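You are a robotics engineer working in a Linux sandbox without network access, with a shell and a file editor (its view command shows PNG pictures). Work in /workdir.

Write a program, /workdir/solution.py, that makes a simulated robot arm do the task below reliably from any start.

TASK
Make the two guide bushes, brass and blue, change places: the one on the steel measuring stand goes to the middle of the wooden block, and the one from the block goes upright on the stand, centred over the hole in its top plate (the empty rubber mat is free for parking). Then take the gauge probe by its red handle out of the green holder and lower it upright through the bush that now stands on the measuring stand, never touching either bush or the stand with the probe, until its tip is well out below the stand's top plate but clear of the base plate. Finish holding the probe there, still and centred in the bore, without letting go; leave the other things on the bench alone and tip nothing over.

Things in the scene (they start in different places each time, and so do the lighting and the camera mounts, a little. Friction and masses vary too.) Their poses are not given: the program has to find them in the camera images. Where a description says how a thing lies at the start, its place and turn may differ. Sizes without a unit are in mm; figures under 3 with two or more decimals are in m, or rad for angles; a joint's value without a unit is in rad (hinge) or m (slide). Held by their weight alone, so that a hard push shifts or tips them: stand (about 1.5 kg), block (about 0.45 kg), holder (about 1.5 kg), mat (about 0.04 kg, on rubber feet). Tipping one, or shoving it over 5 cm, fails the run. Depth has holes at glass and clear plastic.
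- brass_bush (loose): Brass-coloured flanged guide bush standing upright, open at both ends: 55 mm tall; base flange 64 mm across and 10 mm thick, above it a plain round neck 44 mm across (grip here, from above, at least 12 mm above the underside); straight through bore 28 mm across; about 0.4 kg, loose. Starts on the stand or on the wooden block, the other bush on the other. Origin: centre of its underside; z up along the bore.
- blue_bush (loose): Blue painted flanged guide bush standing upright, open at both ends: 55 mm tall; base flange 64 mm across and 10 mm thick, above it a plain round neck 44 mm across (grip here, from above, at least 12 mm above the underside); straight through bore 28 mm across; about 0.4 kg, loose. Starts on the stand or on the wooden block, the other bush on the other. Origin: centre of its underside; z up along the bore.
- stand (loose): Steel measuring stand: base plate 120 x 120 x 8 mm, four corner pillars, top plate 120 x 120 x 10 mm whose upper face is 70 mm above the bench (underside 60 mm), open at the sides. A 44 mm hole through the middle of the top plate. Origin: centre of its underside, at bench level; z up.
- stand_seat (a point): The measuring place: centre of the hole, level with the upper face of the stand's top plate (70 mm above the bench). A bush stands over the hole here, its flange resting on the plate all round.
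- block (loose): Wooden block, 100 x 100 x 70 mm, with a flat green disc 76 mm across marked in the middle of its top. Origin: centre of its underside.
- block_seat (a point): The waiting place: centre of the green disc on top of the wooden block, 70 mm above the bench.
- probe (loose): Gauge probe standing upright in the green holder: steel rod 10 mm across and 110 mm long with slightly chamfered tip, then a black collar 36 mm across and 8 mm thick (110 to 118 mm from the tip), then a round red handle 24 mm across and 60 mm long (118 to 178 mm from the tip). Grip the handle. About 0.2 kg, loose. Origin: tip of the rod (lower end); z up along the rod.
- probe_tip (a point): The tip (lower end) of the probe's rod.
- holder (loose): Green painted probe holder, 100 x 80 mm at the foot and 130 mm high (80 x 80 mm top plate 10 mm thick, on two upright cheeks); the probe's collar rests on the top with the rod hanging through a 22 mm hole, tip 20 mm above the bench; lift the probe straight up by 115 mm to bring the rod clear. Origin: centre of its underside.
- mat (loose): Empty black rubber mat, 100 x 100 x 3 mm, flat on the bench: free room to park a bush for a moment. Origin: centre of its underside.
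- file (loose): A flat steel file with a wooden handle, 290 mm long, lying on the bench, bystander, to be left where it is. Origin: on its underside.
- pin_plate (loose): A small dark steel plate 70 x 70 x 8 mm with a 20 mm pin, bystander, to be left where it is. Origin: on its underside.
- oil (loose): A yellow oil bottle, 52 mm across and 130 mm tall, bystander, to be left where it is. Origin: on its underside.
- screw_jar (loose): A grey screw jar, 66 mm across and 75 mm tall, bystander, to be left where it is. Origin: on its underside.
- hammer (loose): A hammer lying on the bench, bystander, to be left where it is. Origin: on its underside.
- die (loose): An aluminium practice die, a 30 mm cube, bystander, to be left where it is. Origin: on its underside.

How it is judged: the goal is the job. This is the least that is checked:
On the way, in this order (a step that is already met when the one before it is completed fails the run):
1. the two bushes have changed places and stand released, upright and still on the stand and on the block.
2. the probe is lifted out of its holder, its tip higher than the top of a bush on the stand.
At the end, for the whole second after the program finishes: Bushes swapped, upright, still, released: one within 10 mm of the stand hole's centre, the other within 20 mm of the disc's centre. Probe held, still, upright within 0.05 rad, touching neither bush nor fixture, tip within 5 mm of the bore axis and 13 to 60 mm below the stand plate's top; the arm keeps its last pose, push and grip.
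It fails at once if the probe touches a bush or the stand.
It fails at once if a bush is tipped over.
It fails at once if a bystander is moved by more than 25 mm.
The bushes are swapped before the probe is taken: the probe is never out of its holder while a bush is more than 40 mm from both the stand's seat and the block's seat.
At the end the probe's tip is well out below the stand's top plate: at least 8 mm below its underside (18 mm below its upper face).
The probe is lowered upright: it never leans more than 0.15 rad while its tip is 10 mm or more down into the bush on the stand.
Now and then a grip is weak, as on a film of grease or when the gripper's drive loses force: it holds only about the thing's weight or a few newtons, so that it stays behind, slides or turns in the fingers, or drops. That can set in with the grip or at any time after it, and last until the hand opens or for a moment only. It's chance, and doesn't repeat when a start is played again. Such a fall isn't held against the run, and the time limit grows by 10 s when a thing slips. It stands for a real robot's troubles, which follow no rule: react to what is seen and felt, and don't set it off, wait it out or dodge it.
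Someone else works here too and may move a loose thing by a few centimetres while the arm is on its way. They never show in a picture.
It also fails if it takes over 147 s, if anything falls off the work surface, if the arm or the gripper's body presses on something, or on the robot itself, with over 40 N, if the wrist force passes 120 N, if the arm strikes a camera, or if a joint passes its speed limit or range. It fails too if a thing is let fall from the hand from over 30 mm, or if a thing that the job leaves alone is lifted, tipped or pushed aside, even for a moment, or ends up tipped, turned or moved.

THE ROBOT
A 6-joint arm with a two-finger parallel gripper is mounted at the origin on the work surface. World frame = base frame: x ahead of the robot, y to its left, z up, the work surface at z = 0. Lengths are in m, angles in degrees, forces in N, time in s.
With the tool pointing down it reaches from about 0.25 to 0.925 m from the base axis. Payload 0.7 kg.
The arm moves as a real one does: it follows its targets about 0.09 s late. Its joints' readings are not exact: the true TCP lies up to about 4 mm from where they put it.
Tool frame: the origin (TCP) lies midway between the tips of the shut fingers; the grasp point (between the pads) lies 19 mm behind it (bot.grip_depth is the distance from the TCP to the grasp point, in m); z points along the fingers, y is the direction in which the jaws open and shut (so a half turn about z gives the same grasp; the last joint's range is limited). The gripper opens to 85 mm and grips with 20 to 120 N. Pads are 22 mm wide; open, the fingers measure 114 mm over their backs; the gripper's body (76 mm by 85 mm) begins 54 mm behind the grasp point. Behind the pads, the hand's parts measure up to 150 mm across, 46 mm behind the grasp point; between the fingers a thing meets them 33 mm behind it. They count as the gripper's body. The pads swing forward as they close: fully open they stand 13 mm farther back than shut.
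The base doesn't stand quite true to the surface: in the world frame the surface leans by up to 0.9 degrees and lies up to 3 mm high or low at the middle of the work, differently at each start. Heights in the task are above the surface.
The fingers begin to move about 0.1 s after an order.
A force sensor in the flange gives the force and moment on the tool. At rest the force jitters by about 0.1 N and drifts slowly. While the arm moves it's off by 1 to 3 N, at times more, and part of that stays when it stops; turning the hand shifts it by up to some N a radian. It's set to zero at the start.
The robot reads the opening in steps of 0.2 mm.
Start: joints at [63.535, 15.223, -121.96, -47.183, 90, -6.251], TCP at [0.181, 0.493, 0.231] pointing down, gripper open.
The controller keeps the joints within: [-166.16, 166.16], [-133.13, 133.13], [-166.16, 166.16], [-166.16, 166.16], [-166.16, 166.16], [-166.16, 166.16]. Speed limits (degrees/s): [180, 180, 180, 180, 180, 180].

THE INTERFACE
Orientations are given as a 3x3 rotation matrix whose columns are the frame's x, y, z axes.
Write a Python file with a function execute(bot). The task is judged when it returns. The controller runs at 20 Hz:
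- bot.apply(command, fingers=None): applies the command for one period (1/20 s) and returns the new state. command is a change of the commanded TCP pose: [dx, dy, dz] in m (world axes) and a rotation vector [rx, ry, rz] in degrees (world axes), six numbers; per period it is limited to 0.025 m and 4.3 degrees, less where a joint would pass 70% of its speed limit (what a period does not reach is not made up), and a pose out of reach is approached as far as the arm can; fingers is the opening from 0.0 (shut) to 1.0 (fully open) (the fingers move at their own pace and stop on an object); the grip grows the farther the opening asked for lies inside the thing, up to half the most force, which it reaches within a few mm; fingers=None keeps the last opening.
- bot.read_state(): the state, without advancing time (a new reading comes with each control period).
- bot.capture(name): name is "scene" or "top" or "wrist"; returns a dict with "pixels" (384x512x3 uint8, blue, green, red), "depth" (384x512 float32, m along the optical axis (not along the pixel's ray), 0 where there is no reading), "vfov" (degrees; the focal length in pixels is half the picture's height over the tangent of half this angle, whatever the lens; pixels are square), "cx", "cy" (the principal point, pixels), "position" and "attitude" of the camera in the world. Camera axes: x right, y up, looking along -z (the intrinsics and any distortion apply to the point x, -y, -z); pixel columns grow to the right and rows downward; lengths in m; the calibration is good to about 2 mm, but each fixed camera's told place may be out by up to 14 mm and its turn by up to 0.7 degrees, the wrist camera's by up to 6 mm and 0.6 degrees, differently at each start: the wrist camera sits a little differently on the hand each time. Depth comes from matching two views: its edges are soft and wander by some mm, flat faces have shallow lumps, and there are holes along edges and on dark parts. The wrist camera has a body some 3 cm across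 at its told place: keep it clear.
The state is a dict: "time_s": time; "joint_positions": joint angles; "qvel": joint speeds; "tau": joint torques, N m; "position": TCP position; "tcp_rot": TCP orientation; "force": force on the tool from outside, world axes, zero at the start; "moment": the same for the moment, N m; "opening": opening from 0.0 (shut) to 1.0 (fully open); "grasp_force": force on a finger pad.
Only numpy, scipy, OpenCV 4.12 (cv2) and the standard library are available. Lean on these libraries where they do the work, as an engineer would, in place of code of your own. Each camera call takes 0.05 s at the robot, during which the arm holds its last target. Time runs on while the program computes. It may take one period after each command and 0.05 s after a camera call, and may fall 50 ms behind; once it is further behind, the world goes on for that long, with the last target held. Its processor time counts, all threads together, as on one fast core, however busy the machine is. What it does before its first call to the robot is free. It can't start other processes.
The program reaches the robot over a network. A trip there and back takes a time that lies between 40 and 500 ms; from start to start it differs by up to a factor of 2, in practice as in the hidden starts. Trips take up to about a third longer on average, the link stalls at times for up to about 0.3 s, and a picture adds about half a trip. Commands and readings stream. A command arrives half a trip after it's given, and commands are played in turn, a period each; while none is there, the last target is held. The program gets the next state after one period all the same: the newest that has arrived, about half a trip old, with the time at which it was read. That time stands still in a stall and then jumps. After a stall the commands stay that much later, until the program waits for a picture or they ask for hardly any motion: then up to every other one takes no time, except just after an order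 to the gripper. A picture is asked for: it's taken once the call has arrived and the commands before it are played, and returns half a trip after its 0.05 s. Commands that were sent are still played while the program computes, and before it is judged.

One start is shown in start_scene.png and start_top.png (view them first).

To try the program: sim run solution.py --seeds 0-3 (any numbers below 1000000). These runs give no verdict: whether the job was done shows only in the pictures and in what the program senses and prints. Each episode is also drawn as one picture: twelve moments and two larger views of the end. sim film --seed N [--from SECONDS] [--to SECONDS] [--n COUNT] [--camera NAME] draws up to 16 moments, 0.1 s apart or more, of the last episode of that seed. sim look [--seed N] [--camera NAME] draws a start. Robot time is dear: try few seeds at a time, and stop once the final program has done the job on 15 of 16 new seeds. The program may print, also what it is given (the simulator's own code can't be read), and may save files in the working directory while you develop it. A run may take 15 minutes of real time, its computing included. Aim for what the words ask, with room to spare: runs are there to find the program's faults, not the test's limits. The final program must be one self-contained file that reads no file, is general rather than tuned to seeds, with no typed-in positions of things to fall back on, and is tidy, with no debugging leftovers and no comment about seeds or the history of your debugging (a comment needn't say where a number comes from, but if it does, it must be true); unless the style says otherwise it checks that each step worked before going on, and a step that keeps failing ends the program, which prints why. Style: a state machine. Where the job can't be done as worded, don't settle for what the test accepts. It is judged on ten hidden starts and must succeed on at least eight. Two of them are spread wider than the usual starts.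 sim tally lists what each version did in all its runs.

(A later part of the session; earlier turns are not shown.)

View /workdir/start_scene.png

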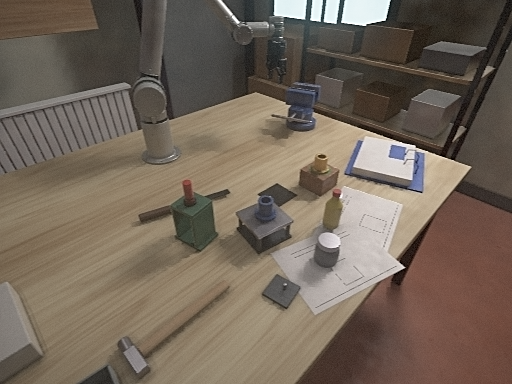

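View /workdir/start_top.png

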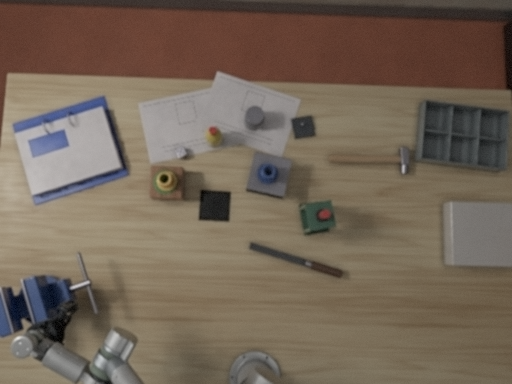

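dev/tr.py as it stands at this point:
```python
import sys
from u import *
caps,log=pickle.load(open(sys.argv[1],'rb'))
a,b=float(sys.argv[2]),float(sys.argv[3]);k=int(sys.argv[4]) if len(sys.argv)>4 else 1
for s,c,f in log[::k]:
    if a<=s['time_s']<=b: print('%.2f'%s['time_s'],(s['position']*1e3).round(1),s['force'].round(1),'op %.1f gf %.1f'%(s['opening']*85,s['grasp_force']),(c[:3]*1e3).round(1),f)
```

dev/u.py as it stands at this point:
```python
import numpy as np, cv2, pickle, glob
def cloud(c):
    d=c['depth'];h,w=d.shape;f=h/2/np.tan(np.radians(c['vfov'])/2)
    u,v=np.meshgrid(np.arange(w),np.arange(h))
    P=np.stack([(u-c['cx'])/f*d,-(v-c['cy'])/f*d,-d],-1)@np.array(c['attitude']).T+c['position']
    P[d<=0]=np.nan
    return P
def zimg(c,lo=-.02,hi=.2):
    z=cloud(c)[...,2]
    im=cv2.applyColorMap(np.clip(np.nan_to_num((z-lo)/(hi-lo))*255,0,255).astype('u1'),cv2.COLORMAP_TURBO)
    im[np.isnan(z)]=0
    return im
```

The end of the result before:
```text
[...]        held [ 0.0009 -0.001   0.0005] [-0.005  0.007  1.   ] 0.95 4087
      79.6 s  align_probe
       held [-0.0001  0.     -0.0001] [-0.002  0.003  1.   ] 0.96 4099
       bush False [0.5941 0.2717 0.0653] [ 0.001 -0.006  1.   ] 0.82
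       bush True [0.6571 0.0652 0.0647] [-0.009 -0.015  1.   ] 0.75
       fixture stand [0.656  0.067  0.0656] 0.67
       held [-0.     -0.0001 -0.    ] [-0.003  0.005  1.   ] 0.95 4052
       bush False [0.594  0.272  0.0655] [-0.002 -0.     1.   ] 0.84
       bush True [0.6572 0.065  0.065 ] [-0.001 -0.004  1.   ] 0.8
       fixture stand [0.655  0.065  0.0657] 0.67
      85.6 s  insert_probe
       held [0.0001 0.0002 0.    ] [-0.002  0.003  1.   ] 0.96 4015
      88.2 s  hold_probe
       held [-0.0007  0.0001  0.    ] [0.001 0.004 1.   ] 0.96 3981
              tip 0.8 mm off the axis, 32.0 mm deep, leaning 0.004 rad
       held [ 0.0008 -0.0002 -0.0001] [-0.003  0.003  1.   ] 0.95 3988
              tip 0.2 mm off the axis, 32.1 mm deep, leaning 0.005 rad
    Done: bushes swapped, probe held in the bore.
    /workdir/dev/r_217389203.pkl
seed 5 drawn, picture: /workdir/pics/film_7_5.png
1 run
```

```bash
cd /workdir/dev; f=r_217389203.pkl; python3 tr.py $f 50.4 54.5 2; echo; python3 tr.py $f 27.9 29.9 3; echo; python3 tr.py $f 41.3 43.3 3;echo; python3 tr.py $f 63.3 65.3 3; python3 -c "
from u import *
caps,log=pickle.load(open('$f','rb'))
print([(round(s['time_s'],1),int(np.linalg.norm(s['force']))) for s,c,f in log[::3] if np.linalg.norm(s['force'])>10])"
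```

```text
50.40 [508.5  68.6  68.6] [ 2.9 -1.   1. ] op 85.0 gf 0.0 [-0.   0.  -3.4] None
50.50 [508.3  68.6  61.5] [ 2.6 -1.9 -0.6] op 85.0 gf 0.0 [-0.   0.  -2.8] None
50.59 [508.2  68.7  54.5] [ 3.5 -0.6  0.3] op 85.0 gf 0.0 [-0.  0. -2.] None
50.70 [508.   69.   45.9] [ 2.6 -0.9  0.2] op 85.0 gf 0.0 [-0.   0.  -1.2] None
50.79 [508.   69.1  38.9] [ 4.2 -1.8  1.8] op 85.0 gf 0.0 [-0.   0.  -0.2] None
50.90 [507.8  69.2  31.2] [ 3.3 -1.7  0.8] op 85.0 gf 0.0 [0. 0. 0.] None
51.00 [507.5  69.2  25.2] [ 3.6 -1.5  0.9] op 85.0 gf 0.0 [0. 0. 0.] None
51.10 [507.2  69.3  20.6] [ 3.5 -2.1  0.2] op 85.0 gf 0.0 [0. 0. 0.] None
51.20 [506.9  69.3  17.6] [ 3.4 -2.1  0.3] op 85.0 gf 0.0 [0. 0. 0.] None
51.30 [506.8  69.3  16.6] [ 3.6 -1.7  0.5] op 85.0 gf 0.0 [0. 0. 0.] None
51.40 [506.9  69.3  16.6] [ 3.4 -1.4  0.3] op 76.1 gf 0.0 [0. 0. 0.] None
51.50 [506.9  69.3  16.6] [ 3.3 -1.7 -0.1] op 62.5 gf 0.0 [0. 0. 0.] None
51.60 [506.9  69.3  16.6] [ 3.4 -1.4  0.3] op 47.7 gf 0.0 [0. 0. 0.] None
51.70 [507.3  68.9  16.9] [-1.3 -5.3  8.1] op 41.8 gf 60.6 [0. 0. 0.] None
51.80 [507.3  68.9  16.9] [-1.4 -5.4  8.3] op 41.8 gf 60.6 [0. 0. 0.] None
51.90 [507.2  69.1  16.9] [ 2.9 -2.6 -1.1] op 42.3 gf 18.8 [ 0.  -0.   2.7] None
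52.00 [507.2  69.1  16.9] [ 2.6 -3.4 -0.4] op 42.5 gf 9.8 [ 0.  -0.1  4.8] None
52.10 [507.3  69.2  16.9] [ 1.9 -4.2  0.2] op 42.5 gf 9.5 [ 0.  -0.   4.1] None
52.20 [507.8  69.2  17. ] [ 2.1 -3.6 -0.2] op 42.5 gf 9.6 [ 0. -0.  1.] None
52.30 [508.   69.3  17.1] [ 2.5 -4.1  0.8] op 42.5 gf 9.7 [0. 0. 0.] None
52.40 [506.9  69.4  17.5] [ 3.4 -2.8 -1.6] op 42.5 gf 9.5 [0. 0. 0.] None
52.50 [507.2  69.4  25.6] [ 2.8 -4.1 -1. ] op 42.5 gf 7.5 [0. 0. 0.] None
53.29 [509.4  69.4  43.2] [ 3.9 -4.4  0.9] op 42.3 gf 9.8 [-0.1 -0.3  0.1] None
53.39 [509.   69.4  43. ] [ 4.9 -3.7  0.8] op 42.3 gf 9.8 [-0.1 -0.3  0.1] None
53.49 [508.7  69.4  42.9] [ 4.4 -4.   0.8] op 42.3 gf 9.8 [0. 0. 0.] None
53.59 [508.5  69.4  42.9] [ 4.3 -3.2  1.3] op 42.3 gf 9.9 [0. 0. 0.] None
53.69 [508.5  69.4  42.9] [ 4.5 -3.2  1.3] op 42.3 gf 9.9 [0. 0. 0.] None
53.79 [508.6  69.4  43. ] [-2.4 -4.4 21.6] op 40.9 gf 61.6 [0. 0. 0.] None
53.89 [508.6  69.4  43. ] [-2.7 -4.1 21.5] op 40.9 gf 61.6 [0. 0. 0.] None
53.99 [508.5  69.4  43. ] [-1.3 -4.2 19.5] op 41.1 gf 56.5 [0. 0. 0.] None
54.09 [508.5  69.4  42.9] [ 1.7 -3.9 16.5] op 41.3 gf 42.5 [0. 0. 0.] None
54.19 [507.   69.4  41.8] [ 3.8 -0.7  0.4] op 51.0 gf 0.0 [0. 0. 0.] None
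54.29 [506.9  69.4  41.7] [ 3.8 -1.1  1. ] op 65.3 gf 0.0 [0. 0. 0.] None
54.39 [506.9  69.4  41.7] [ 3.8 -1.1  1.3] op 78.9 gf 0.0 [ 0.  -0.   1.2] None
54.49 [506.9  69.1  41.7] [ 4.2 -0.9  1.2] op 85.0 gf 0.0 [ 0.  -0.1  5.2] None

28.01 [506.7  68.   41.6] [ 3.6 -2.2 -3.4] op 41.8 gf 61.2 [-0.   0.  -1.4] None
28.16 [506.   67.9  39.9] [ 3.2 -1.3 -4.1] op 41.8 gf 61.2 [-0.   0.  -1.5] None
28.31 [505.8  67.9  37.1] [ 4.3 -1.4 -4. ] op 41.8 gf 61.2 [-0.   0.  -1.4] None
28.46 [506.9  68.   33.9] [ 3.8 -1.9 -3.5] op 41.8 gf 61.2 [-0.   0.  -1.1] None
28.61 [507.2  68.   29.8] [ 3.2 -1.5 -3.1] op 41.8 gf 61.2 [-0.   0.  -0.7] None
28.75 [507.4  68.   25.8] [ 3.1 -1.4 -3.3] op 41.8 gf 61.2 [-0.   0.  -0.3] None
28.90 [507.4  68.   21.8] [ 2.6 -1.8 -3.9] op 41.8 gf 61.2 [0. 0. 0.] None
29.06 [507.5  68.1  18.6] [ 4.1 -2.3 -3.9] op 41.8 gf 61.2 [0. 0. 0.] 1.0
29.21 [507.8  68.3  17.5] [-3.3 -2.6  9.1] op 41.8 gf 62.3 [0. 0. 0.] None
29.36 [508.   68.4  17.5] [-3.2 -2.6  8.7] op 41.8 gf 62.5 [0. 0. 0.] None
29.50 [508.   68.4  17.5] [-3.  -2.7  8.3] op 41.8 gf 62.5 [0. 0. 0.] None
29.65 [508.4  68.4  17.2] [ 3.  -1.5  0.5] op 57.5 gf 0.0 [0. 0. 0.] None
29.80 [508.3  68.4  17. ] [ 2.6 -1.8  0.6] op 78.2 gf 0.0 [ 0.  -0.   1.1] None

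41.36 [594.4 269.6 114.7] [ 4.1 -1.8 -3.7] op 42.8 gf 61.4 [-0.   0.  -1.4] None
41.50 [594.5 269.6 113.3] [ 4.2 -1.5 -4.2] op 42.8 gf 61.4 [-0.   0.  -1.5] None
41.66 [595.1 269.9 110.4] [ 3.5 -1.8 -4.8] op 42.8 gf 61.4 [-0.   0.  -1.4] None
41.81 [594.3 269.7 105.7] [ 3.9 -1.8 -4.4] op 42.8 gf 61.4 [-0.   0.  -1.1] None
41.96 [594.  269.6 101.1] [ 3.4 -1.7 -4.7] op 42.8 gf 61.4 [-0.   0.  -0.8] None
42.10 [593.9 269.6  96.9] [ 2.9 -1.8 -4. ] op 42.8 gf 61.4 [-0.   0.  -0.4] None
42.26 [593.9 269.6  92.7] [ 3.5 -1.2 -4.5] op 42.8 gf 61.4 [0. 0. 0.] None
42.41 [593.8 269.6  89.5] [ 3.6 -1.4 -5.2] op 42.8 gf 61.4 [0. 0. 0.] None
42.56 [593.8 269.6  87.5] [ 2.8 -1.2 -4.1] op 42.8 gf 61.4 [0. 0. 0.] None
42.71 [593.8 269.6  86.8] [ 2.8 -1.9 -3.9] op 42.8 gf 61.4 [0. 0. 0.] None
42.86 [593.9 269.6  86.8] [ 2.8 -1.4 -4.1] op 42.8 gf 61.4 [0. 0. 0.] None
43.01 [594.3 269.8  87.2] [ 3.1 -1.6 -0.3] op 52.1 gf 0.0 [0. 0. 0.] None
43.16 [594.3 269.8  87.2] [ 2.7 -1.6 -0.4] op 73.5 gf 0.0 [0. 0. 0.] None

63.38 [655.1  64.3 109. ] [ 3.2 -1.4 -3. ] op 41.8 gf 61.1 [-0.   0.  -1.5] None
63.52 [655.8  64.3 107.4] [ 3.3 -0.9 -2.7] op 41.8 gf 61.1 [-0.   0.  -1.5] None
63.67 [656.6  64.3 104.7] [ 3.5 -2.5 -4.1] op 41.8 gf 61.1 [-0.   0.  -1.3] None
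63.83 [657.5  64.3 101.2] [ 3.5 -1.  -3.1] op 41.8 gf 61.1 [-0.  0. -1.] None
63.98 [656.4  64.3  96. ] [ 3.1 -1.2 -3.1] op 41.8 gf 61.1 [-0.   0.  -0.6] None
64.12 [655.9  64.3  91.3] [ 3.  -1.5 -3.5] op 41.8 gf 61.1 [-0.   0.  -0.1] None
64.28 [655.6  64.3  87.5] [ 3.6 -1.4 -4. ] op 41.8 gf 61.1 [0. 0. 0.] None
64.42 [655.5  64.3  84.8] [ 3.4 -1.1 -3.8] op 41.8 gf 61.1 [0. 0. 0.] None
64.58 [655.5  64.3  83.5] [ 3.  -1.2 -2.9] op 41.8 gf 61.1 [0. 0. 0.] None
64.72 [655.5  64.3  83.4] [ 3.1 -1.3 -2.9] op 41.8 gf 61.1 [0. 0. 0.] None
64.88 [655.6  64.2  83.5] [ 3.3 -1.1  0.7] op 44.4 gf 0.0 [0. 0. 0.] None
65.03 [655.9  64.2  83.8] [ 2.8 -0.8  1.1] op 65.8 gf 0.0 [0. 0. 0.] None
65.17 [655.9  64.2  83.8] [ 3.7 -0.9  1.4] op 84.6 gf 0.0 [ 0.  -0.   3.1] None
[(21.6, 10), (21.7, 10), (21.9, 10), (53.7, 12), (53.9, 22), (54.0, 17)]
```

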